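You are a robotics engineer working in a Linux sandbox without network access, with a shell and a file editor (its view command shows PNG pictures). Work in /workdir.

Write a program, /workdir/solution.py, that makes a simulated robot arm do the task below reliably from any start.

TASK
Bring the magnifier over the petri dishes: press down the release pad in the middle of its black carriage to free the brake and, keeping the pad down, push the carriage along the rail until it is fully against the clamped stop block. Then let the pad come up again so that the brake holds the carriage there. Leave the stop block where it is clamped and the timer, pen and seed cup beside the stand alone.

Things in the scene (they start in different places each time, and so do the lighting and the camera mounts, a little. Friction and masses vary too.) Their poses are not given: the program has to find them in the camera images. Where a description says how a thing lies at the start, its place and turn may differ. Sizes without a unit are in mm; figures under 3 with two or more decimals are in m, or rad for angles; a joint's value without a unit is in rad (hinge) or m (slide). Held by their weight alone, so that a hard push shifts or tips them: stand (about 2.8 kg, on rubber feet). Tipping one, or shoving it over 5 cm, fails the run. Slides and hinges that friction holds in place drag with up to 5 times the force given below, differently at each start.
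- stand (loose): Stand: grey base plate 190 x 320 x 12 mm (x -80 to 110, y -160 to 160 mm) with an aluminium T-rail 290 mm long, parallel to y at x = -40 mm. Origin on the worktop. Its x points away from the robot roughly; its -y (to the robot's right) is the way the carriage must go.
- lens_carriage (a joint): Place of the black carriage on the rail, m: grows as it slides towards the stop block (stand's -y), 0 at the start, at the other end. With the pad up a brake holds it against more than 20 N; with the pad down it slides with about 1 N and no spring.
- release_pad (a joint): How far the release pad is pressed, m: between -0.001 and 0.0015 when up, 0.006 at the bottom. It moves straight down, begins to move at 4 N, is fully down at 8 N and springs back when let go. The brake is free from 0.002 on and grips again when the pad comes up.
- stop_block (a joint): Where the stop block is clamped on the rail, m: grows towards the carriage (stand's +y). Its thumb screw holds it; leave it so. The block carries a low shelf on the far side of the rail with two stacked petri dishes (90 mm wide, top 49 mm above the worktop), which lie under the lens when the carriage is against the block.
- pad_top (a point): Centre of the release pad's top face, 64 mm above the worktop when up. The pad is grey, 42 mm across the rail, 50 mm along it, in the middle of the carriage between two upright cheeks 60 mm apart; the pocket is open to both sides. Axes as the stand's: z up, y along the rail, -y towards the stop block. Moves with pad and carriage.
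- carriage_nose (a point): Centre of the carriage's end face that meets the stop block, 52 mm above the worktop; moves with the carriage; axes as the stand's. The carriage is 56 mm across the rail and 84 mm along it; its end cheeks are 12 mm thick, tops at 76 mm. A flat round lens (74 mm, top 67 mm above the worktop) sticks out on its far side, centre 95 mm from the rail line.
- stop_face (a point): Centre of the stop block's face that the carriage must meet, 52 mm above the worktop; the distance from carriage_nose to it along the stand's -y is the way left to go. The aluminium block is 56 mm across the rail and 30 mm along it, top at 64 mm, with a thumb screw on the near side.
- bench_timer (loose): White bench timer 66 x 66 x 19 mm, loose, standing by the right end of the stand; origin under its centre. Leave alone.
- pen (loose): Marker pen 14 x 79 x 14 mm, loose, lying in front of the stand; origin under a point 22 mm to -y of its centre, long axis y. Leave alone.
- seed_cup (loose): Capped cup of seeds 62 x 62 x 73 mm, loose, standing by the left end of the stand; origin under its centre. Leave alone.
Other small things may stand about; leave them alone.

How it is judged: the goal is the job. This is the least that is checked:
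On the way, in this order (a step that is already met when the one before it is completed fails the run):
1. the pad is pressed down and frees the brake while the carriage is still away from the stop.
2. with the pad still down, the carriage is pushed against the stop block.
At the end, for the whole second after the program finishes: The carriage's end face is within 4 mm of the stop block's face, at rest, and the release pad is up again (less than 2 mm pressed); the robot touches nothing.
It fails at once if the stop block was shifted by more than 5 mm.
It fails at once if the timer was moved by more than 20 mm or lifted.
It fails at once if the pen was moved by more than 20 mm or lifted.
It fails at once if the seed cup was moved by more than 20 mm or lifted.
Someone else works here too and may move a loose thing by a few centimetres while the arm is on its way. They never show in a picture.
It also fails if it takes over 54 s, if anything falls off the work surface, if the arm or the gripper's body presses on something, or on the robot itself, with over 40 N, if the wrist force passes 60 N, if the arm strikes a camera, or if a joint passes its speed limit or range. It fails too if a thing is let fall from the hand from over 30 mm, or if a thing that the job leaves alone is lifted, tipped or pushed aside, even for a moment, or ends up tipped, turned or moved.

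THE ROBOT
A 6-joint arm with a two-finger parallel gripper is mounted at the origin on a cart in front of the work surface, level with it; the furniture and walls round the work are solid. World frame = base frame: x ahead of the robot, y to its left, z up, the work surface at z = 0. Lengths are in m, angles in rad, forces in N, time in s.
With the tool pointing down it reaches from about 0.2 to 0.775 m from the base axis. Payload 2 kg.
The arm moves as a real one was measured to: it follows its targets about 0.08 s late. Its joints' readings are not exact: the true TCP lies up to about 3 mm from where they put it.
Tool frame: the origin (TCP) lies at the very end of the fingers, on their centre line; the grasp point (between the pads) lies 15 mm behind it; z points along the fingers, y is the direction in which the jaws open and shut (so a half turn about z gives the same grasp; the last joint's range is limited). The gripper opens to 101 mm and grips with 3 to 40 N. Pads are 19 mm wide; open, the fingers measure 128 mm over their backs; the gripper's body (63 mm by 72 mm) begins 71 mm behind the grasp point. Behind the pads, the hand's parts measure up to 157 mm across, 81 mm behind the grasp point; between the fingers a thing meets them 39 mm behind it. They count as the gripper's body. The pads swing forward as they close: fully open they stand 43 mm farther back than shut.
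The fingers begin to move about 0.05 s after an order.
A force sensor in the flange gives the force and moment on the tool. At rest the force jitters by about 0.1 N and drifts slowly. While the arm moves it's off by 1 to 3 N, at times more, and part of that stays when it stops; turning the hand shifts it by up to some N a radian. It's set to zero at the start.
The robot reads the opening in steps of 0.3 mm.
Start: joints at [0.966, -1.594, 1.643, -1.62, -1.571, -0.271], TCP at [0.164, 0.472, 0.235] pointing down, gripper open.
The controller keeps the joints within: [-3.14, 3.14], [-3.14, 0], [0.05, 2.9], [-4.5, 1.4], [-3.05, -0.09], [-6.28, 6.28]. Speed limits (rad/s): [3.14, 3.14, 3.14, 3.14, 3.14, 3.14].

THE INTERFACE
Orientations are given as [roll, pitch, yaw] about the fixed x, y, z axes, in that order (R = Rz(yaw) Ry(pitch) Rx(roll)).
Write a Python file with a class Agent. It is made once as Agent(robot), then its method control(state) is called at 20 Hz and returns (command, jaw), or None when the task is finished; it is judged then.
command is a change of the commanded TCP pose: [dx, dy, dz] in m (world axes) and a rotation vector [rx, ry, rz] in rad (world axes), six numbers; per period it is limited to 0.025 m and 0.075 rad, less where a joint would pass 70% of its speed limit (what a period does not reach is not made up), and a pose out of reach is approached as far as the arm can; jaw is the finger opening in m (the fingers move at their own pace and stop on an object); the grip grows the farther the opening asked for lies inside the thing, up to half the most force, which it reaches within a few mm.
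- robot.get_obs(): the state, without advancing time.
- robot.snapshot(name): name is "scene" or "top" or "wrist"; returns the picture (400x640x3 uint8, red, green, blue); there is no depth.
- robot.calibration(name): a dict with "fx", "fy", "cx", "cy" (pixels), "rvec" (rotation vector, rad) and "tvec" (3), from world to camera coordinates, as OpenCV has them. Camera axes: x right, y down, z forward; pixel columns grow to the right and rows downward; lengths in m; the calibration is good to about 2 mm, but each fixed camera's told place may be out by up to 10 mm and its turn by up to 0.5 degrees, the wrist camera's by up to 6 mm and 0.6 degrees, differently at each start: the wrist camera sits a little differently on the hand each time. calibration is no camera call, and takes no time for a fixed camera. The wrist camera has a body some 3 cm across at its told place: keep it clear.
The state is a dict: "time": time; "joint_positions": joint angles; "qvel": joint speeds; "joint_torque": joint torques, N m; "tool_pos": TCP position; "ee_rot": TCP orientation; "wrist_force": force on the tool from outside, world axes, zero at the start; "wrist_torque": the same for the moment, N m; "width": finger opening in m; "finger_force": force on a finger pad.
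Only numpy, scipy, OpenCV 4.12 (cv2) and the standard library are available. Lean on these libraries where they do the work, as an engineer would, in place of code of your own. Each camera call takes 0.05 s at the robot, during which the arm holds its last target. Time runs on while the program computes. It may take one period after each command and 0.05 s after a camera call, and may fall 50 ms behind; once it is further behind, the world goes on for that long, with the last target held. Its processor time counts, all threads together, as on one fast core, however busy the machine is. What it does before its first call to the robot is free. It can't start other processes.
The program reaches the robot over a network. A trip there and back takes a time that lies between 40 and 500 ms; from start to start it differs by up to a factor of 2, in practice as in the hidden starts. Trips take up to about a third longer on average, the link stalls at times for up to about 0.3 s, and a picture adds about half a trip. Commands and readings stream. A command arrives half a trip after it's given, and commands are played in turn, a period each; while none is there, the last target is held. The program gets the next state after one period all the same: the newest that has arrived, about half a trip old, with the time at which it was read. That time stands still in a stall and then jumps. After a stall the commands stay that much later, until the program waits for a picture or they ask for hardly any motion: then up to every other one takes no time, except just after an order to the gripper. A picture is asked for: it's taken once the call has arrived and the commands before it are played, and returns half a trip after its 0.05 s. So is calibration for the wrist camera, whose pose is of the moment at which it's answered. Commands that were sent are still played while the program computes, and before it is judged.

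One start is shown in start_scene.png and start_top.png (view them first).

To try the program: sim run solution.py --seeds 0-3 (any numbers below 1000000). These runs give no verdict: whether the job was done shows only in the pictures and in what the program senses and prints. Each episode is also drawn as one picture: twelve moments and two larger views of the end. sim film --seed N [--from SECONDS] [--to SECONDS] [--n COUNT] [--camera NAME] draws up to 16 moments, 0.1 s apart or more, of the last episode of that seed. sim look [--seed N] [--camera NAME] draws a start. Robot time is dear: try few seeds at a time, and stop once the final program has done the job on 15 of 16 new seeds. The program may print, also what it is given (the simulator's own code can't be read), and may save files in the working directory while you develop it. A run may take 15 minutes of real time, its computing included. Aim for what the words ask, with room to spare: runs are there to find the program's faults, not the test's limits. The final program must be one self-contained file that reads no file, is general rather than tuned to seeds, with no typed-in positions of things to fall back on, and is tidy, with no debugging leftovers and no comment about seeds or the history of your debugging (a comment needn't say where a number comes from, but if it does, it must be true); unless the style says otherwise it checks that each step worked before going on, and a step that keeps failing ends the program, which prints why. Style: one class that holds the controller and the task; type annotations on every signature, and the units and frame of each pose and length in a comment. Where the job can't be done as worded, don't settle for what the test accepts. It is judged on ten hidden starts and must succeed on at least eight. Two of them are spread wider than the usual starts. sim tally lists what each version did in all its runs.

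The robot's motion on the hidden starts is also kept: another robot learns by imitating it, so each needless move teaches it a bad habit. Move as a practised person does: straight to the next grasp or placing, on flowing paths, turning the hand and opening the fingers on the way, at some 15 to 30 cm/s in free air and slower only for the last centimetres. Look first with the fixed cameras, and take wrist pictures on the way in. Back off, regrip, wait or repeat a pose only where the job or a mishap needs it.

View /workdir/start_scene.png

View /workdir/start_top.png

```bash
cd /workdir; ls -la; sim --help; sim run --help; sim look --help; sim film --help; nproc; python3 -V
```

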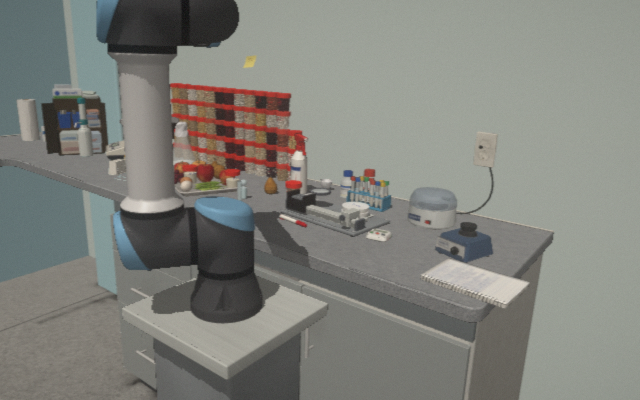

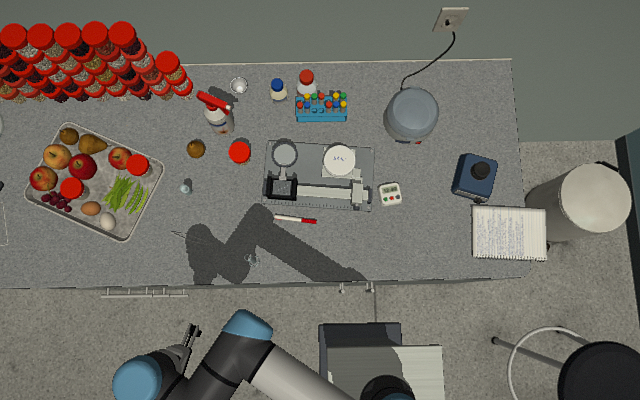

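```text
total 816
drwxr-xr-x  3 agent agent   4096 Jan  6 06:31 .
drwxr-xr-x 23 root  root    4096 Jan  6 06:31 ..
drwxr-xr-x  2 agent agent   4096 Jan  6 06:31 pics
-rw-r--r--  1 agent agent 367919 Jan  1  1970 start_scene.png
-rw-r--r--  1 agent agent 451319 Jan  1  1970 start_top.png
usage: sim [-h] {run,look,film,tally} ...

positional arguments:
  {run,look,film,tally}

options:
  -h, --help            show this help message and exit
usage: sim run [-h] [--seeds SEEDS] [--film] program

positional arguments:
  program

options:
  -h, --help     show this help message and exit
  --seeds SEEDS
  --film
usage: sim look [-h] [--seed SEED] [--camera CAMERA]

options:
  -h, --help       show this help message and exit
  --seed SEED
  --camera CAMERA
usage: sim film [-h] [--seed SEED] [--from START] [--to STOP] [--n N]
                [--camera CAMERA]

options:
  -h, --help       show this help message and exit
  --seed SEED
  --from START
  --to STOP
  --n N
  --camera CAMERA
4
Python 3.13.15
```

```bash
cd /workdir; python3 -c "
import cv2
a=cv2.imread('start_top.png')[120:240,220:420];b=cv2.imread('start_scene.png')[150:270,240:440]
import numpy as np
cv2.imwrite('z.png',cv2.resize(np.vstack([a,b]),None,fx=5,fy=5,interpolation=cv2.INTER_CUBIC))"; sim look --seed 1 --camera top; sim look --seed 1 --camera wrist; sim look --seed 2; ls pics; sim tally
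```

View /workdir/z.png

```text
picture: /workdir/pics/look_1.png
picture: /workdir/pics/look_2.png
picture: /workdir/pics/look_3.png
look_1.png
look_2.png
look_3.png
no runs yet
```

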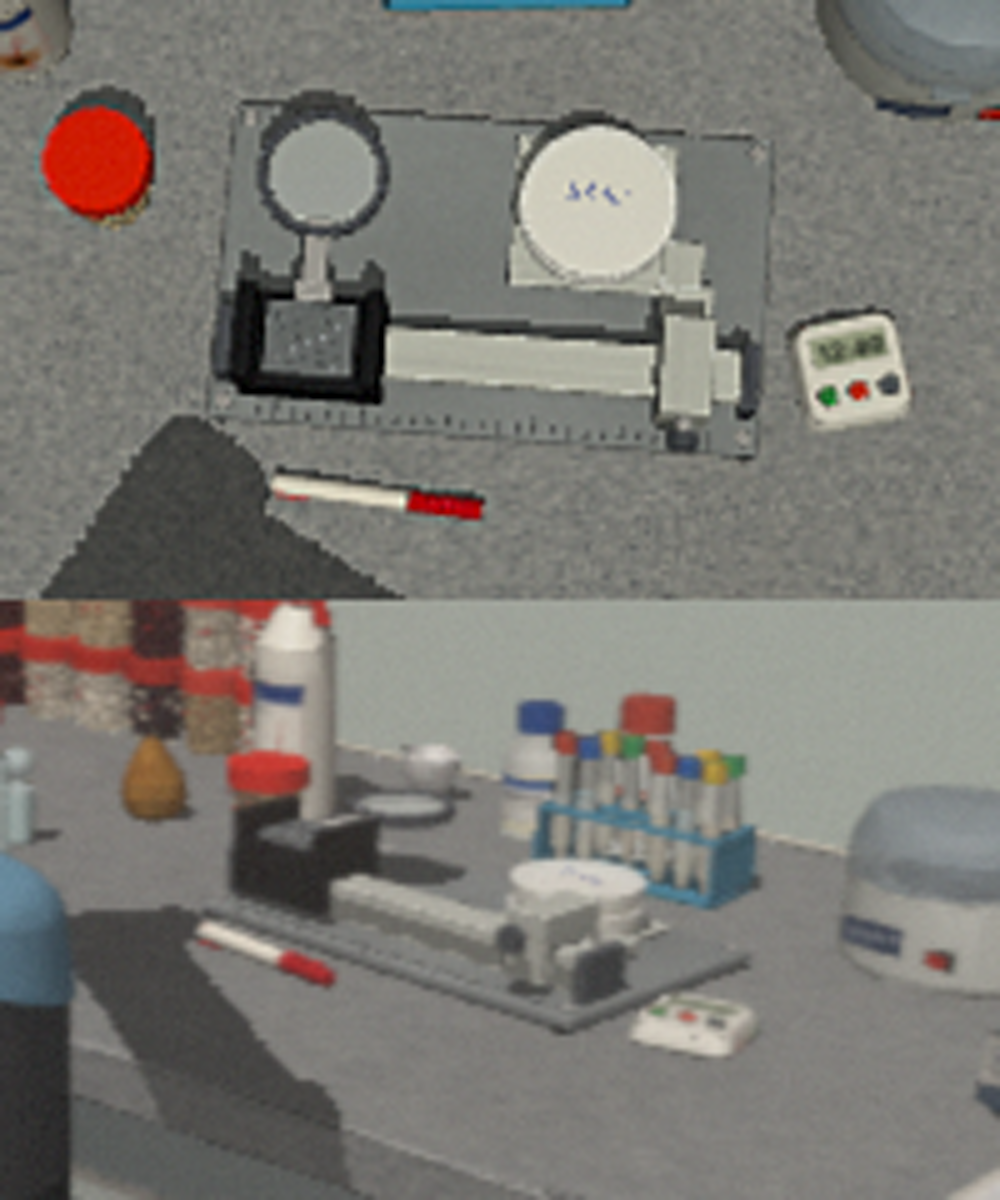

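View /workdir/pics/look_1.png

View /workdir/pics/look_2.png

View /workdir/pics/look_3.png

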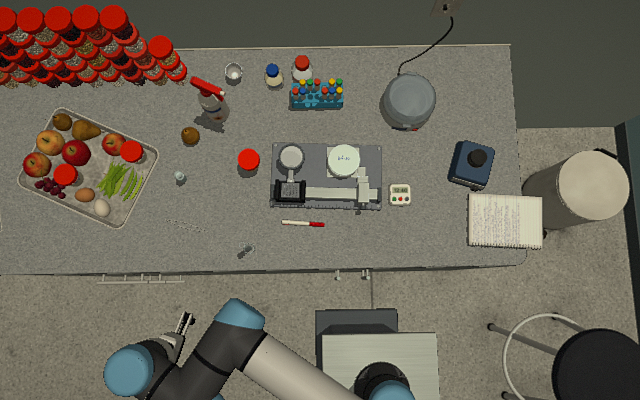

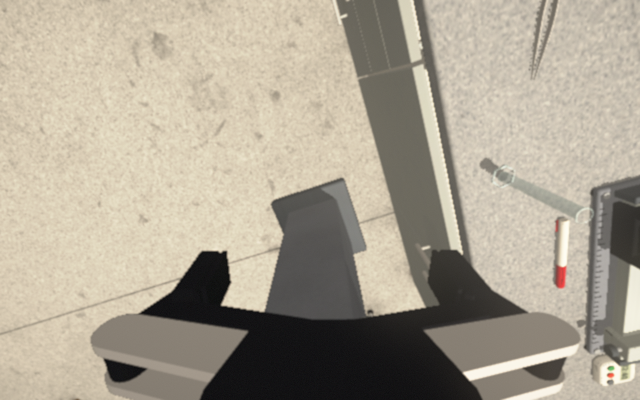

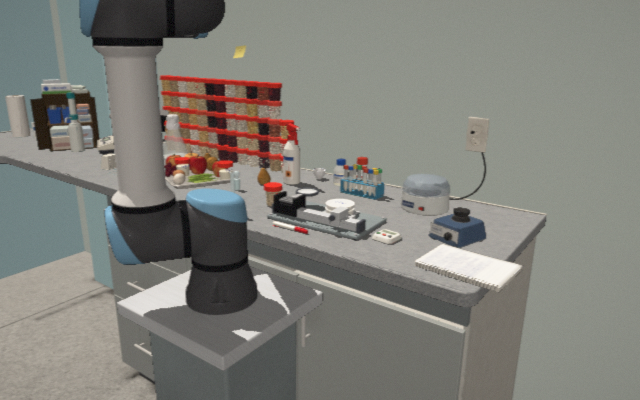

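```bash
cd /workdir; mkdir -p d; cat > probe.py <<'E'
import numpy as np, cv2, pickle, time, os
class Agent:
    def __init__(s, robot):
        s.r=robot
    def control(s, st):
        r=s.r; out={'st':st}
        for n in ('top','scene','wrist'):
            t0=r.get_obs()['time']
            out[n]=(r.snapshot(n), r.calibration(n))
            print(n,t0,r.get_obs()['time'],{k:np.round(v,4).tolist() for k,v in out[n][1].items()})
        print(st)
        pickle.dump(out,open('/workdir/d/p%d.pkl'%len([f for f in os.listdir('/workdir/d') if f[0]=='p']),'wb'))
        return None
E
sim run probe.py --seeds 0-5; ls d
```

```text
seed 0: ran (1.92 s)
  peaks (forces smoothed over 0.04 s; joint_speed as a share of its limit): {'wrist_N': 0.03, 'joint_speed': 0.0}
  printed:
    top 0.0 0.1333 {'fx': 506.6927, 'fy': 506.6927, 'cx': 318.6993, 'cy': 198.6872, 'rvec': [2.1288, -2.129, 0.1925], 'tvec': [0.1846, 0.5546, 1.3718]}
    scene 0.1333 0.3167 {'fx': 496.9986, 'fy': 496.9986, 'cx': 313.8507, 'cy': 196.5414, 'rvec': [1.6897, -0.8869, 0.6148], 'tvec': [-0.1864, 0.2208, 1.0592]}
    wrist 0.3167 0.575 {'fx': 298.9288, 'fy': 298.9288, 'cx': 319.0121, 'cy': 204.1045, 'rvec': [-2.7329, 0.4615, 0.0867], 'tvec': [0.0083, 0.3923, 0.5924]}
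    {'time': 0.0, 'joint_positions': array([ 0.9657  , -1.5939  ,  1.6434  , -1.6203  , -1.5708  , -0.271308]), 'qvel': array([ 6.16733050e-04, -5.11277051e-04, -2.05126803e-03, -6.39117755e-04,
           -1.11497668e-03, -8.21155414e-06]), 'joint_torque': array([ 3.55223862e-02, -2.15459031e+01, -2.25002330e+01, -2.44069337e+00,
           -6.14995303e-03,  1.71838271e-02]), 'tool_pos': array([0.16380557, 0.47239928, 0.23499387]), 'ee_rot': array([ 3.14158813e+00, -2.55445470e-06,  1.23700800e+00]), 'wrist_force': array([0., 0., 0.]), 'wrist_torque': array([-8.06386705e-05, -1.13461186e-03,  6.86338511e-04]), 'finger_force': 0.0, 'width': 0.10082}
seed 1: ran (1.91 s)
  peaks (forces smoothed over 0.04 s; joint_speed as a share of its limit): {'wrist_N': 0.03, 'joint_speed': 0.0}
  printed:
    top 0.0 0.1333 {'fx': 506.6927, 'fy': 506.6927, 'cx': 318.6993, 'cy': 198.6872, 'rvec': [2.1209, -2.1614, 0.1692], 'tvec': [0.183, 0.5137, 1.3775]}
    scene 0.1333 0.3167 {'fx': 496.9986, 'fy': 496.9986, 'cx': 313.8507, 'cy': 196.5414, 'rvec': [1.7052, -0.8617, 0.6355], 'tvec': [-0.1877, 0.2223, 1.0338]}
    wrist 0.3167 0.5667 {'fx': 298.9288, 'fy': 298.9288, 'cx': 319.0121, 'cy': 204.1045, 'rvec': [-2.7329, 0.4615, 0.0867], 'tvec': [0.0083, 0.3923, 0.5924]}
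    {'time': 0.0, 'joint_positions': array([ 0.9657  , -1.5939  ,  1.6434  , -1.6203  , -1.5708  , -0.271296]), 'qvel': array([-4.38240098e-04,  2.32405442e-04, -1.82626044e-03, -6.76790507e-05,
            1.82068429e-03,  1.32292229e-03]), 'joint_torque': array([  0.04484592, -21.60228241, -22.47895344,  -2.43430834,
             0.04136071,   0.04002394]), 'tool_pos': array([0.16380557, 0.47239928, 0.23499387]), 'ee_rot': array([ 3.14158813e+00, -2.55450898e-06,  1.23699600e+00]), 'wrist_force': array([0., 0., 0.]), 'wrist_torque': array([0.0131508 , 0.00876669, 0.00495536]), 'finger_force': 0.0, 'width': 0.10082}
seed 2: ran (1.98 s)
  peaks (forces smoothed over 0.04 s; joint_speed as a share of its limit): {'wrist_N': 0.03, 'joint_speed': 0.0}
  printed:
    top 0.0 0.1417 {'fx': 506.6927, 'fy': 506.6927, 'cx': 318.6993, 'cy': 198.6872, 'rvec': [2.0938, -2.1585, 0.1811], 'tvec': [0.1902, 0.5354, 1.4]}
    scene 0.1417 0.3333 {'fx': 496.9986, 'fy': 496.9986, 'cx': 313.8507, 'cy': 196.5414, 'rvec': [1.7117, -0.8599, 0.6386], 'tvec': [-0.1891, 0.214, 1.064]}
    wrist 0.3333 0.6333 {'fx': 298.9288, 'fy': 298.9288, 'cx': 319.0121, 'cy': 204.1045, 'rvec': [-2.7329, 0.4615, 0.0867], 'tvec': [0.0083, 0.3923, 0.5924]}
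    {'time': 0.0, 'joint_positions': array([ 0.9657  , -1.5939  ,  1.6434  , -1.6203  , -1.5708  , -0.271296]), 'qvel': array([-0.00062849, -0.00072009,  0.00044662,  0.00054625,  0.00108147,
           -0.00112998]), 'joint_torque': array([ 3.56768403e-02, -2.16401812e+01, -2.25019132e+01, -2.44155048e+00,
           -2.24869064e-03, -3.09845128e-02]), 'tool_pos': array([0.16380557, 0.47239928, 0.23499387]), 'ee_rot': array([ 3.14158813e+00, -2.55450898e-06,  1.23699600e+00]), 'wrist_force': array([0., 0., 0.]), 'wrist_torque': array([-0.00020188,  0.00191052,  0.00144071]), 'finger_force': 0.0, 'width': 0.10082}
seed 3: ran (1.83 s)
  peaks (forces smoothed over 0.04 s; joint_speed as a share of its limit): {'wrist_N': 0.03, 'joint_speed': 0.0}
  printed:
    top 0.0 0.125 {'fx': 506.6927, 'fy': 506.6927, 'cx': 318.6993, 'cy': 198.6872, 'rvec': [2.123, -2.1494, 0.1725], 'tvec': [0.1753, 0.5329, 1.3998]}
    scene 0.125 0.275 {'fx': 496.9986, 'fy': 496.9986, 'cx': 313.8507, 'cy': 196.5414, 'rvec': [1.7282, -0.8246, 0.6494], 'tvec': [-0.1795, 0.22, 1.0515]}
    wrist 0.275 0.5 {'fx': 298.9288, 'fy': 298.9288, 'cx': 319.0121, 'cy': 204.1045, 'rvec': [-2.7329, 0.4615, 0.0867], 'tvec': [0.0083, 0.3923, 0.5924]}
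    {'time': 0.0, 'joint_positions': array([ 0.9657  , -1.5939  ,  1.6434  , -1.6203  , -1.5708  , -0.271296]), 'qvel': array([-0.00087972,  0.00072572, -0.00035656,  0.00084993, -0.0001443 ,
           -0.00077172]), 'joint_torque': array([-3.08209806e-04, -2.17038551e+01, -2.25115993e+01, -2.39331476e+00,
            1.80400009e-02, -6.17971649e-03]), 'tool_pos': array([0.16380557, 0.47239928, 0.23499387]), 'ee_rot': array([ 3.14158813e+00, -2.55450898e-06,  1.23699600e+00]), 'wrist_force': array([0., 0., 0.]), 'wrist_torque': array([-0.01035289,  0.00162155,  0.00789227]), 'finger_force': 0.0, 'width': 0.10082}
seed 4: ran (2.02 s)
  peaks (forces smoothed over 0.04 s; joint_speed as a share of its limit): {'wrist_N': 0.03, 'joint_speed': 0.0}
  printed:
    top 0.0 0.1583 {'fx': 506.6927, 'fy': 506.6927, 'cx': 318.6993, 'cy': 198.6872, 'rvec': [2.092, -2.1664, 0.1981], 'tvec': [0.183, 0.5464, 1.3598]}
    scene 0.1583 0.3667 {'fx': 496.9986, 'fy': 496.9986, 'cx': 313.8507, 'cy': 196.5414, 'rvec': [1.7305, -0.8698, 0.6364], 'tvec': [-0.1855, 0.2187, 1.048]}
    wrist 0.3667 0.6667 {'fx': 298.9288, 'fy': 298.9288, 'cx': 319.0121, 'cy': 204.1045, 'rvec': [-2.7329, 0.4615, 0.0867], 'tvec': [0.0083, 0.3923, 0.5924]}
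    {'time': 0.0, 'joint_positions': array([ 0.9657  , -1.5939  ,  1.6434  , -1.6203  , -1.5708  , -0.271296]), 'qvel': array([-0.00031288,  0.00032473, -0.00095744, -0.00068516, -0.00054705,
            0.00035468]), 'joint_torque': array([  0.02817874, -21.67354042, -22.51179188,  -2.42450045,
            -0.0406993 ,  -0.02354166]), 'tool_pos': array([0.16380557, 0.47239928, 0.23499387]), 'ee_rot': array([ 3.14158813e+00, -2.55450898e-06,  1.23699600e+00]), 'wrist_force': array([0., 0., 0.]), 'wrist_torque': array([ 0.00183652, -0.00343491,  0.01607368]), 'finger_force': 0.0, 'width': 0.10082}
seed 5: ran (1.81 s)
  peaks (forces smoothed over 0.04 s; joint_speed as a share of its limit): {'wrist_N': 0.03, 'joint_speed': 0.0}
  printed:
    top 0.0 0.1167 {'fx': 506.6927, 'fy': 506.6927, 'cx': 318.6993, 'cy': 198.6872, 'rvec': [2.1011, -2.1484, 0.2011], 'tvec': [0.1806, 0.5387, 1.3909]}
    scene 0.1167 0.2583 {'fx': 496.9986, 'fy': 496.9986, 'cx': 313.8507, 'cy': 196.5414, 'rvec': [1.6893, -0.8684, 0.6378], 'tvec': [-0.1774, 0.2357, 1.0314]}
    wrist 0.2583 0.475 {'fx': 298.9288, 'fy': 298.9288, 'cx': 319.0121, 'cy': 204.1045, 'rvec': [-2.7329, 0.4615, 0.0867], 'tvec': [0.0083, 0.3923, 0.5924]}
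    {'time': 0.0, 'joint_positions': array([ 0.9657  , -1.5939  ,  1.6434  , -1.6203  , -1.5708  , -0.271308]), 'qvel': array([ 2.68399397e-04,  1.57353712e-03, -1.26727518e-03, -1.36581686e-03,
            6.27261220e-04, -3.21981606e-05]), 'joint_torque': array([ 3.24315241e-02, -2.17523405e+01, -2.25548559e+01, -2.40468387e+00,
           -5.22388325e-02,  2.00026234e-02]), 'tool_pos': array([0.16380557, 0.47239928, 0.23499387]), 'ee_rot': array([ 3.14158813e+00, -2.55445470e-06,  1.23700800e+00]), 'wrist_force': array([0., 0., 0.]), 'wrist_torque': array([-0.01546917, -0.00544068, -0.00131974]), 'finger_force': 0.0, 'width': 0.10082}
6 run
p0.pkl
p1.pkl
p2.pkl
p3.pkl
p4.pkl
p5.pkl
```

```bash
cd /workdir; cat > ortho.py <<'E'
import numpy as np, cv2, pickle
from scipy.spatial.transform import Rotation as Ro
def proj(c,P):
    R=Ro.from_rotvec(c['rvec']).as_matrix(); q=P@R.T+c['tvec']
    return np.stack([c['fx']*q[...,0]/q[...,2]+c['cx'],c['fy']*q[...,1]/q[...,2]+c['cy']],-1)
def ortho(im,c,z,x0=.75,x1=.3,y0=.55,y1=-.1,res=.001):
    xs=np.arange(x0,x1,-res);ys=np.arange(y0,y1,-res)
    X,Y=np.meshgrid(xs,ys,indexing='ij');u=proj(c,np.stack([X,Y,X*0+z],-1)).astype(np.float32)
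    return cv2.remap(im,u[...,0],u[...,1],cv2.INTER_CUBIC)
if __name__=='__main__':
    o=[]
    for i in range(6):
        d=pickle.load(open(f'd/p{i}.pkl','rb'));o.append(ortho(*d['top'],.064))
    cv2.imwrite('z.png',np.vstack([np.hstack(o[i:i+2]) for i in (0,2,4)])[...,::-1])
    for n in ('top','scene','wrist'):
        c=d[n][1];R=Ro.from_rotvec(c['rvec']).as_matrix();p=-R.T@c['tvec'];print(n,p,R[2])
    Rt=Ro.from_euler('xyz',d['st']['ee_rot']).as_matrix();print(Rt.T@(p-d['st']['tool_pos']),'\n',Rt.T@R.T)
E
python3 ortho.py
```

View /workdir/z.png

```text
top [0.27587041 0.1751205  1.46649992] [ 0.18509314 -0.00453421 -0.98271052]
scene [-0.6399398  -0.69467742  0.50858165] [ 0.77438443  0.56951638 -0.27564444]
wrist [0.18292946 0.55207746 0.40826092] [-0.11955406 -0.34508009 -0.93092779]
[ 0.08154649 -0.00803534 -0.17326688] 
 [[-6.89738716e-04 -9.30926612e-01 -3.65205652e-01]
 [ 9.99999692e-01 -7.78924365e-04  9.68849098e-05]
 [-3.74660321e-04 -3.65205472e-01  9.30926862e-01]]
```

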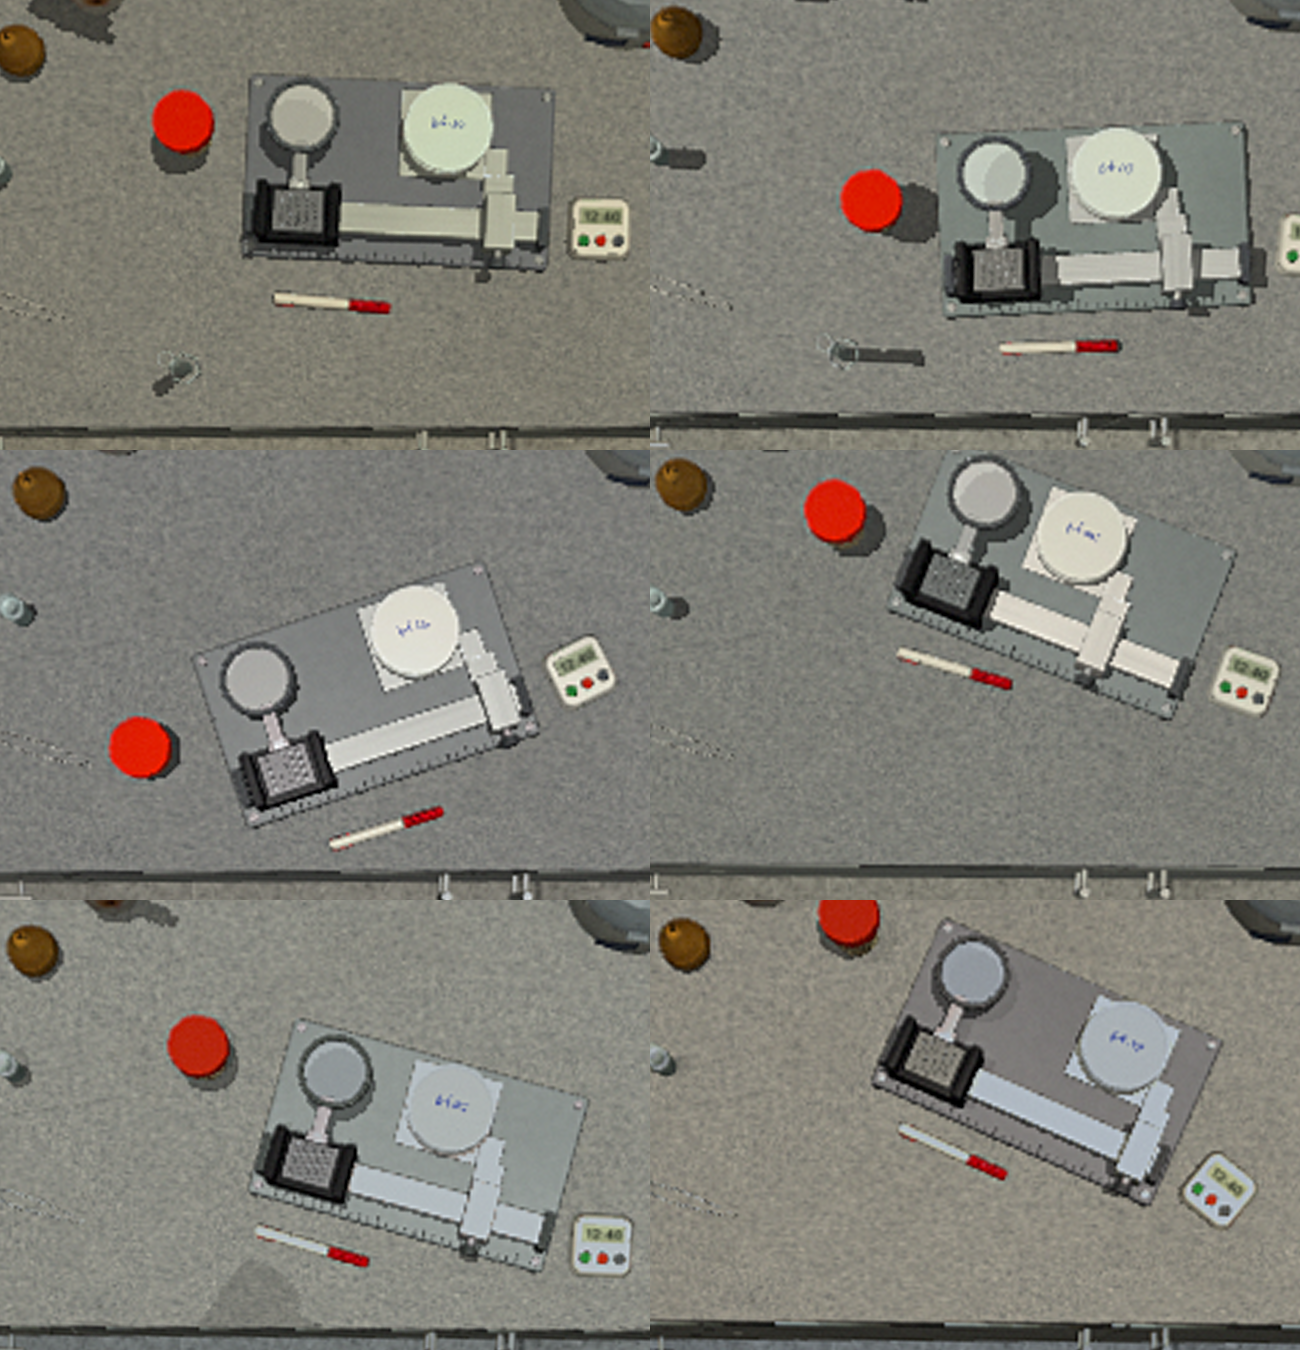

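```bash
cd /workdir; cat > t.py <<'E'
from ortho import *
d=pickle.load(open('d/p1.pkl','rb'))
o=[ortho(*d['top'],.064,.66,.40,.32,-.08,.00033)]
cv2.imwrite('z.png',o[0][...,::-1])
c=d['wrist'][1];R=Ro.from_rotvec(c['rvec']).as_matrix();p=-R.T@c['tvec']
def ray(u,v): return R.T@np.array([(u-c['cx'])/c['fx'],(v-c['cy'])/c['fy'],1])
r=ray(503,176);b=p-r*p[2]/r[2];r=ray(585,214);t=np.dot(b[:2]-p[:2],r[:2])/np.dot(r[:2],r[:2]);print(b,p+t*r)
cv2.imwrite('z2.png',cv2.resize(np.vstack([np.hstack([pickle.load(open(f'd/p{i}.pkl','rb'))['scene'][0][130:260,180:420] for i in r]) for r in ((0,1),(2,4))]),None,fx=3,fy=3,interpolation=cv2.INTER_CUBIC)[...,::-1])
E
python3 t.py
```

View /workdir/z.png

View /workdir/z2.png

```text
[0.39046562 0.35558554 0.        ] [0.39144132 0.35662644 0.13882251]
```

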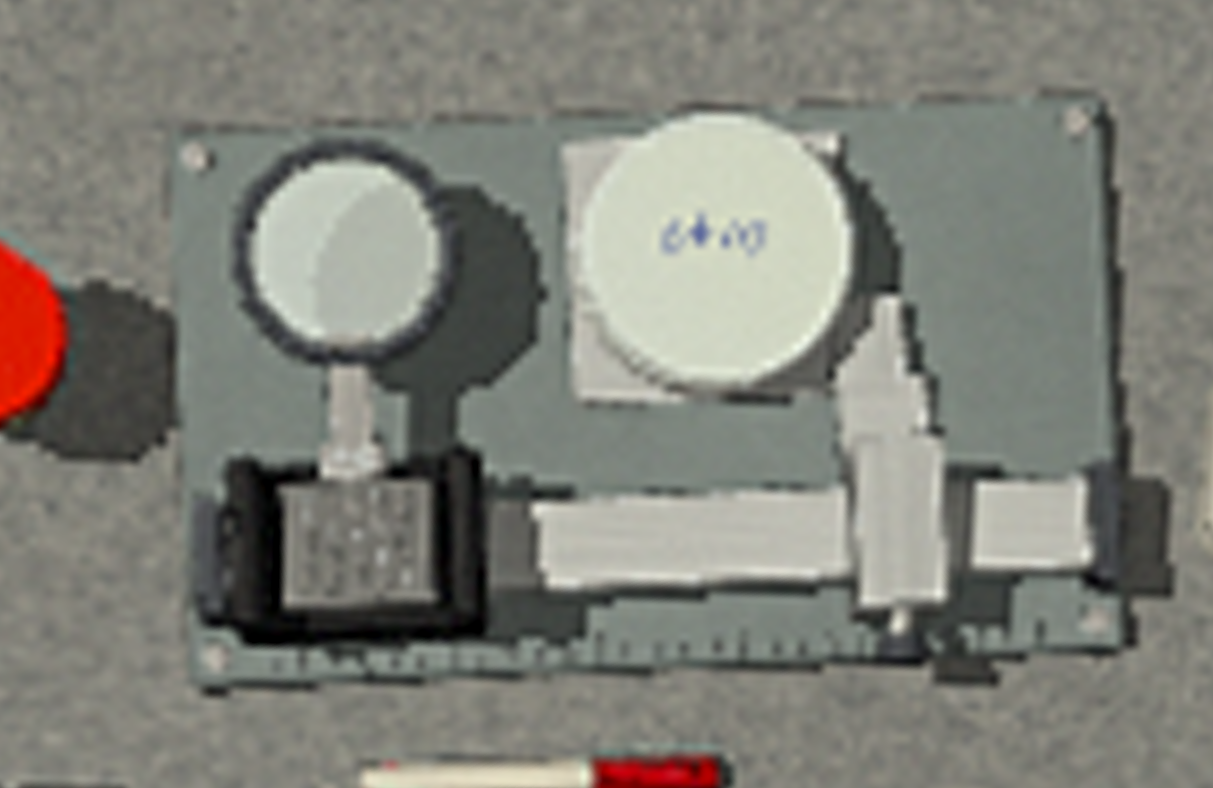

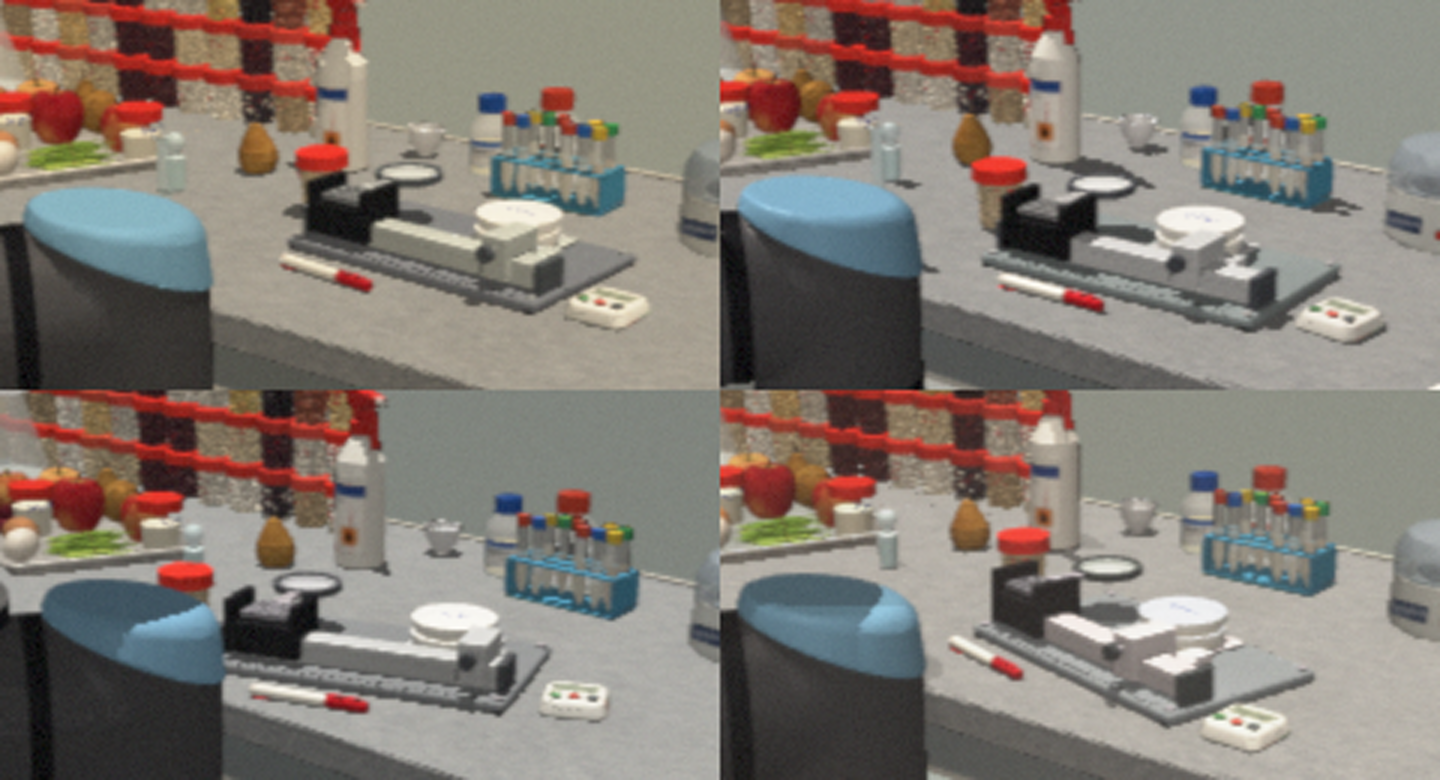

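```bash
cd /workdir; cat > coarse.py <<'E'
import numpy as np, cv2
from scipy.spatial.transform import Rotation as Ro
from ortho import proj, ortho
def templ(yaw,res):
    n=int(.16/res); g=-(np.arange(-n,n+1))*res
    X,Y=np.meshgrid(g,g,indexing='ij');c,s=np.cos(yaw),np.sin(yaw)
    x=c*X+s*Y;y=-s*X+c*Y
    t=np.full(x.shape,np.nan,np.float32)
    t[(abs(x-.05)<.085)&(y<.05)&(y>-.07)]=.5
    t[(abs(x)<.03)&(y<0)&(y>-.14)]=.5
    t[(abs(x)<.014)&(y<0)&(y>-.14)]=1
    t[(abs(x)<.028)&(abs(y)<.042)]=-.8
    t[(abs(x)<.021)&(abs(y)<.025)]=.5
    t[(abs(y)<.008)&(x>.021)&(x<.06)]=1
    r=np.hypot(x-.095,y);t[r<.037]=0;t[r<.031]=.9
    m=~np.isnan(t);t[m]-=t[m].mean();t[~m]=0;return t,m.astype(np.float32)
def find(im,c):
    res=.004;o=np.log(ortho(im,c,.064,.95,.1,.7,-.35,res).mean(2).astype(np.float32)+10)
    best=[]
    for yaw in np.radians(np.arange(-60,61,5)):
        t,m=templ(yaw,res);s=cv2.matchTemplate(o,t,cv2.TM_CCOEFF_NORMED,mask=m)
        _,v,_,(j,i)=cv2.minMaxLoc(s);n=t.shape[0]//2
        best.append((v,.95-(i+n)*res,.7-(j+n)*res,yaw))
    return max(best)
if __name__=='__main__':
    import pickle,time
    for i in range(6):
        d=pickle.load(open(f'd/p{i}.pkl','rb'));t=time.process_time();print(np.round(find(*d['top']),3),time.process_time()-t)
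E
python3 coarse.py
python3 - <<'E'
src=open('/workdir/ortho.py').read().split("if __name__")[0]+open('/workdir/coarse.py').read().split("if __name__")[0].replace("from ortho import proj, ortho\n","")
src+='''
import os
class Agent:
    def __init__(s,r): s.r=r; s.g=s.run(); s.log=[]; s.pics=[]; s.tag=''
    def control(s,st):
        s.st=st
        if hasattr(s,'p'): s.log.append((s.tag,st,s.p.copy()))
        o=next(s.g,None)
        if o is None: pickle.dump((s.log,s.pics,s.f),open('/workdir/d/q%d.pkl'%len([f for f in os.listdir('/workdir/d') if f[0]=='q']),'wb'))
        return o
    def go(s,p,T,dyaw=0):
        p0=s.p.copy();n=int(T*20);u0=0
        for k in range(1,n+1):
            u=k/n;u=u*u*(3-2*u);d=(np.array(p)-p0)*(u-u0);s.p=s.p+d
            yield np.r_[d,0,0,dyaw*(u-u0)],0.
            u0=u
    def pic(s):
        im=s.r.snapshot('wrist');o=s.r.get_obs();s.pics.append((im,s.r.calibration('wrist'),o,s.r.get_obs()))
    def run(s):
        s.p=s.st['tool_pos'].copy()
        s.f=v,x,y,yaw=find(s.r.snapshot('top'),s.r.calibration('top'));print(s.f)
        yield from s.go([x,y,.19],2.2,yaw-s.st['ee_rot'][2])
        yield from s.go([x,y,.15],.4); yield from s.go(s.p,.2); s.pic()
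        yield from s.go([x,y,.11],.4); yield from s.go(s.p,.2); s.pic()
        yield from s.go([x,y,.09],.4); yield from s.go(s.p,.2); s.pic()
'''
open('/workdir/probe2.py','w').write(src)
E
sim run probe2.py --seeds 0-5
```

```text
[ 0.758  0.538  0.252 -0.087] 0.309218439
[0.726 0.478 0.2   0.087] 0.15440403000000003
[0.709 0.426 0.26  0.349] 0.1535100599999999
[ 0.719  0.614  0.252 -0.349] 0.15103157
[ 0.81   0.486  0.24  -0.262] 0.14988194
[ 0.75   0.586  0.268 -0.436] 0.1506923899999999
seed 0: ran (6.47 s, 0.17 s of it while the program computed)
  peaks (forces smoothed over 0.04 s; joint_speed as a share of its limit): {'wrist_N': 1.04, 'joint_speed': 0.19}
  printed:
    (0.7185047268867493, 0.6139999999999999, 0.25199999999999995, np.float64(-0.3490658503988659))
seed 1: ran (6.44 s, 0.17 s of it while the program computed)
  peaks (forces smoothed over 0.04 s; joint_speed as a share of its limit): {'wrist_N': 1.03, 'joint_speed': 0.18}
  printed:
    (0.7578022480010986, 0.5379999999999999, 0.25199999999999995, np.float64(-0.08726646259971647))
seed 2: ran (6.57 s, 0.18 s of it while the program computed)
  peaks (forces smoothed over 0.04 s; joint_speed as a share of its limit): {'wrist_N': 1.02, 'joint_speed': 0.19}
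  printed:
    (0.7261382937431335, 0.4779999999999999, 0.19999999999999996, np.float64(0.08726646259971647))
seed 3: ran (6.32 s, 0.17 s of it while the program computed)
  peaks (forces smoothed over 0.04 s; joint_speed as a share of its limit): {'wrist_N': 1.02, 'joint_speed': 0.16}
  printed:
    (0.7092334032058716, 0.42599999999999993, 0.25999999999999995, np.float64(0.3490658503988659))
seed 4: ran (6.74 s, 0.17 s of it while the program computed)
  peaks (forces smoothed over 0.04 s; joint_speed as a share of its limit): {'wrist_N': 1.02, 'joint_speed': 0.17}
  printed:
    (0.8099572062492371, 0.48599999999999993, 0.23999999999999994, np.float64(-0.2617993877991494))
seed 5: ran (6.32 s, 0.18 s of it while the program computed)
  peaks (forces smoothed over 0.04 s; joint_speed as a share of its limit): {'wrist_N': 1.31, 'joint_speed': 0.21}
  printed:
    (0.7496100068092346, 0.586, 0.26799999999999996, np.float64(-0.4363323129985824))
seed 0 drawn, picture: /workdir/pics/film_12_0.png
seed 1 drawn, picture: /workdir/pics/film_12_1.png
seed 2 drawn, picture: /workdir/pics/film_12_2.png
seed 3 drawn, picture: /workdir/pics/film_12_3.png
seed 4 drawn, picture: /workdir/pics/film_12_4.png
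seed 5 drawn, picture: /workdir/pics/film_12_5.png
6 run
```

```bash
cd /workdir; ls d; cat > t.py <<'E'
from ortho import *
import glob
D=[pickle.load(open(f,'rb')) for f in sorted(glob.glob('d/q*'))]
cv2.imwrite('z.png',np.vstack([np.hstack([p[0] for p in d[1]]) for d in D[:3]])[...,::-1])
cv2.imwrite('z2.png',np.vstack([np.hstack([d[1][1][0] for d in D[i:i+2]]) for i in (0,2,4) if len(D[i:i+2])==2])[...,::-1])
for d in D:
  print(d[2])
  for im,c,o,o2 in d[1]:
    R=Ro.from_rotvec(c['rvec']).as_matrix();p=-R.T@c['tvec']
    Rt=Ro.from_euler('xyz',o2['ee_rot']).as_matrix();print(o['time'],o['tool_pos'],o2['tool_pos'],Rt.T@(p-o2['tool_pos']),o['width'],o['wrist_force'])
for t,st,p in D[0][0][::3]: print(round(st['time'],3),st['tool_pos'].round(4),p.round(4),st['wrist_force'].round(2),st['width'],st['finger_force'])
E
python3 t.py
```

View /workdir/z.png

View /workdir/z2.png

```text
p0.pkl
p1.pkl
p2.pkl
p3.pkl
p4.pkl
p5.pkl
q0.pkl
q1.pkl
q2.pkl
q3.pkl
q4.pkl
q5.pkl
(0.7092334032058716, 0.42599999999999993, 0.25999999999999995, np.float64(0.3490658503988659))
3.25 [0.42599668 0.25999605 0.14998404] [0.42600468 0.25999832 0.14999797] [ 0.08154082 -0.00803875 -0.17326756] -0.0 [ 0.54964547 -1.07638633 -0.25402229]
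4.0833 [0.42599192 0.2599947  0.10997774] [0.42599699 0.25999614 0.10999048] [ 0.08154443 -0.00803935 -0.17327571] -0.0 [ 0.11227505 -0.86130758 -0.23653003]
4.9167 [0.42599549 0.25999572 0.08998527] [0.42599633 0.25999595 0.08999103] [ 0.0815449 -0.0080384 -0.1732781] -0.0 [-0.25902565 -0.90241644 -0.21822199]
(0.7578022480010986, 0.5379999999999999, 0.25199999999999995, np.float64(-0.08726646259971647))
3.2833 [0.53799554 0.25199796 0.14997962] [0.53799674 0.25200532 0.14999471] [ 0.08154336 -0.00803084 -0.17327096] -0.0 [-4.7210053   0.63905817  0.33927577]
4.15 [0.53799455 0.25199775 0.10998085] [0.53799669 0.25200531 0.10999594] [ 0.0815434  -0.00803079 -0.17326873] -0.0 [-4.70960931  0.44644937  0.29987028]
5.0167 [0.53799603 0.25199806 0.08999081] [0.5380008  0.25199908 0.08999895] [ 0.08154032 -0.00803809 -0.17326707] -0.0 [-4.63874313  0.35789258  0.67586873]
(0.7261382937431335, 0.4779999999999999, 0.19999999999999996, np.float64(0.08726646259971647))
3.3333 [0.47799643 0.20000205 0.14998575] [0.47800071 0.20000263 0.14999896] [ 0.08154551 -0.00803474 -0.17326089] -0.0 [-1.16338093 -1.00859368  0.61566526]
4.2167 [0.47799421 0.19999569 0.10998115] [0.47799703 0.20000213 0.10999436] [ 0.08154714 -0.00803475 -0.17326576] -0.0 [-0.86080532 -1.10172915  0.32879201]
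5.1167 [0.47800029 0.20000258 0.08999399] [0.47800116 0.20000269 0.09      ] [ 0.08154471 -0.00803462 -0.17326072] -0.0 [-1.27330188 -1.31423529  0.32688914]
(0.7185047268867493, 0.6139999999999999, 0.25199999999999995, np.float64(-0.3490658503988659))
3.2917 [0.61399469 0.25200018 0.14998603] [0.61399877 0.25200095 0.14999503] [ 0.08154052 -0.00803512 -0.17327432] -0.0 [ 4.78518459 -7.01235358 -0.0401769 ]
4.1583 [0.61399584 0.2520004  0.10998361] [0.61399582 0.25200039 0.10999468] [ 0.08154306 -0.00803648 -0.17327478] -0.0 [ 4.35067276 -6.93564019  0.25321607]
5.0333 [0.61399516 0.25200027 0.08998939] [0.61399602 0.25200043 0.08999719] [ 0.08154264 -0.00803623 -0.17327387] -0.0 [ 4.48142738 -6.94652246 -0.10424458]
(0.8099572062492371, 0.48599999999999993, 0.23999999999999994, np.float64(-0.2617993877991494))
3.3333 [0.48599749 0.24000249 0.14998569] [0.48599948 0.23999647 0.14999375] [ 0.08153738 -0.00804087 -0.17327317] -0.0 [1.11145716 4.38641263 0.66016733]
4.3833 [0.48599915 0.24000284 0.11000028] [0.48599915 0.24000284 0.11000028] [ 0.08154089 -0.00803461 -0.1732681 ] -0.0 [0.80858434 4.13758121 0.31069509]
5.2833 [0.48599684 0.24000235 0.08999028] [0.4859977  0.24000254 0.08999658] [ 0.08154053 -0.00803434 -0.1732708 ] -0.0 [0.83295543 4.33879744 0.28977427]
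(0.7496100068092346, 0.586, 0.26799999999999996, np.float64(-0.4363323129985824))
3.2583 [0.58599789 0.2679974  0.14998642] [0.58599712 0.26799723 0.14998938] [ 0.08154435 -0.00803925 -0.17327018] -0.0 [ 2.88165559 -1.96330845  0.2405565 ]
4.0917 [0.5859872  0.26799501 0.10997518] [0.58600016 0.26799791 0.1099939 ] [ 0.0815433  -0.00803824 -0.17326223] -0.0 [ 3.01071843 -2.34515665  0.27478394]
4.9167 [0.58599459 0.26800441 0.08999024] [0.58600171 0.26799825 0.08999144] [ 0.0815418  -0.00803712 -0.17327061] -0.0 [ 3.50853756 -2.06060714  0.41147776]
0.342 [0.1638 0.4724 0.235 ] [0.1642 0.4721 0.2349] [-0.09  0.17 -0.12] 0.10082 0.0
0.492 [0.1645 0.4719 0.2349] [0.1699 0.4675 0.2339] [-0.4  -0.63  0.09] 0.09656 0.0
0.642 [0.1701 0.4673 0.2339] [0.1816 0.458  0.2319] [-0.29  0.66  0.03] 0.081792 0.0
0.792 [0.1818 0.4579 0.2319] [0.1983 0.4445 0.2291] [-1.3   0.51 -1.4 ] 0.060208000000000005 0.0
0.942 [0.1984 0.4444 0.2291] [0.2189 0.4277 0.2255] [-0.71 -0.08 -0.6 ] 0.035500000000000004 0.0
1.092 [0.2191 0.4277 0.2255] [0.2426 0.4086 0.2215] [ 0.44 -0.28 -1.39] 0.016472 0.0
1.242 [0.2427 0.4086 0.2215] [0.2683 0.3878 0.2171] [0.   0.44 0.94] 0.0 0.0
1.392 [0.2683 0.3879 0.2171] [0.2949 0.3662 0.2125] [-0.64 -0.19  0.64] -0.0 0.0
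1.542 [0.2949 0.3663 0.2125] [0.3216 0.3446 0.2079] [-0.27 -2.3  -1.64] -0.0 0.0
1.692 [0.3215 0.3448 0.208 ] [0.3472 0.3238 0.2035] [1.37 0.34 0.67] -0.0 0.0
1.842 [0.3472 0.324  0.2035] [0.3709 0.3047 0.1995] [ 0.42 -2.71 -0.37] -0.0 0.0
1.992 [0.3708 0.3048 0.1995] [0.3915 0.2879 0.1959] [ 0.17 -0.14 -0.45] -0.0 0.0
2.142 [0.3914 0.2881 0.1959] [0.4082 0.2744 0.1931] [-0.55 -1.31 -0.12] -0.0 0.0
2.292 [0.408  0.2746 0.1931] [0.4199 0.2649 0.191 ] [ 0.65 -1.08 -0.12] -0.0 0.0
2.442 [0.4197 0.2651 0.191 ] [0.4256 0.2603 0.1901] [ 0.03 -1.84 -0.35] -0.0 0.0
2.592 [0.4253 0.2605 0.1901] [0.426  0.26   0.1837] [ 0.29 -1.05 -1.07] -0.0 0.0
2.742 [0.4263 0.2601 0.1832] [0.426  0.26   0.1627] [ 0.64 -0.85  0.61] -0.0 0.0
2.892 [0.4261 0.26   0.1629] [0.426 0.26  0.15 ] [-0.06 -1.16 -0.98] -0.0 0.0
3.042 [0.4258 0.2599 0.1505] [0.426 0.26  0.15 ] [ 0.33 -1.48 -0.94] -0.0 0.0
3.425 [0.426 0.26  0.15 ] [0.426  0.26   0.1438] [ 0.32 -1.23 -0.19] -0.0 0.0
3.575 [0.4263 0.2601 0.143 ] [0.426  0.26   0.1227] [-0.49 -0.72  1.06] -0.0 0.0
3.725 [0.4261 0.26   0.123 ] [0.426 0.26  0.11 ] [ 0.79 -0.33  0.07] -0.0 0.0
3.875 [0.4258 0.2599 0.1106] [0.426 0.26  0.11 ] [ 0.07 -1.12 -1.15] -0.0 0.0
4.258 [0.426 0.26  0.11 ] [0.426  0.26   0.1069] [ 0.25 -0.85 -0.08] -0.0 0.0
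4.408 [0.4261 0.26   0.1066] [0.426  0.26   0.0963] [ 0.15 -1.01  0.19] -0.0 0.0
4.558 [0.426  0.26   0.0965] [0.426 0.26  0.09 ] [ 0.13 -0.77 -0.68] -0.0 0.0
4.708 [0.4259 0.26   0.0903] [0.426 0.26  0.09 ] [ 0.14 -0.8  -0.83] -0.0 0.0
```

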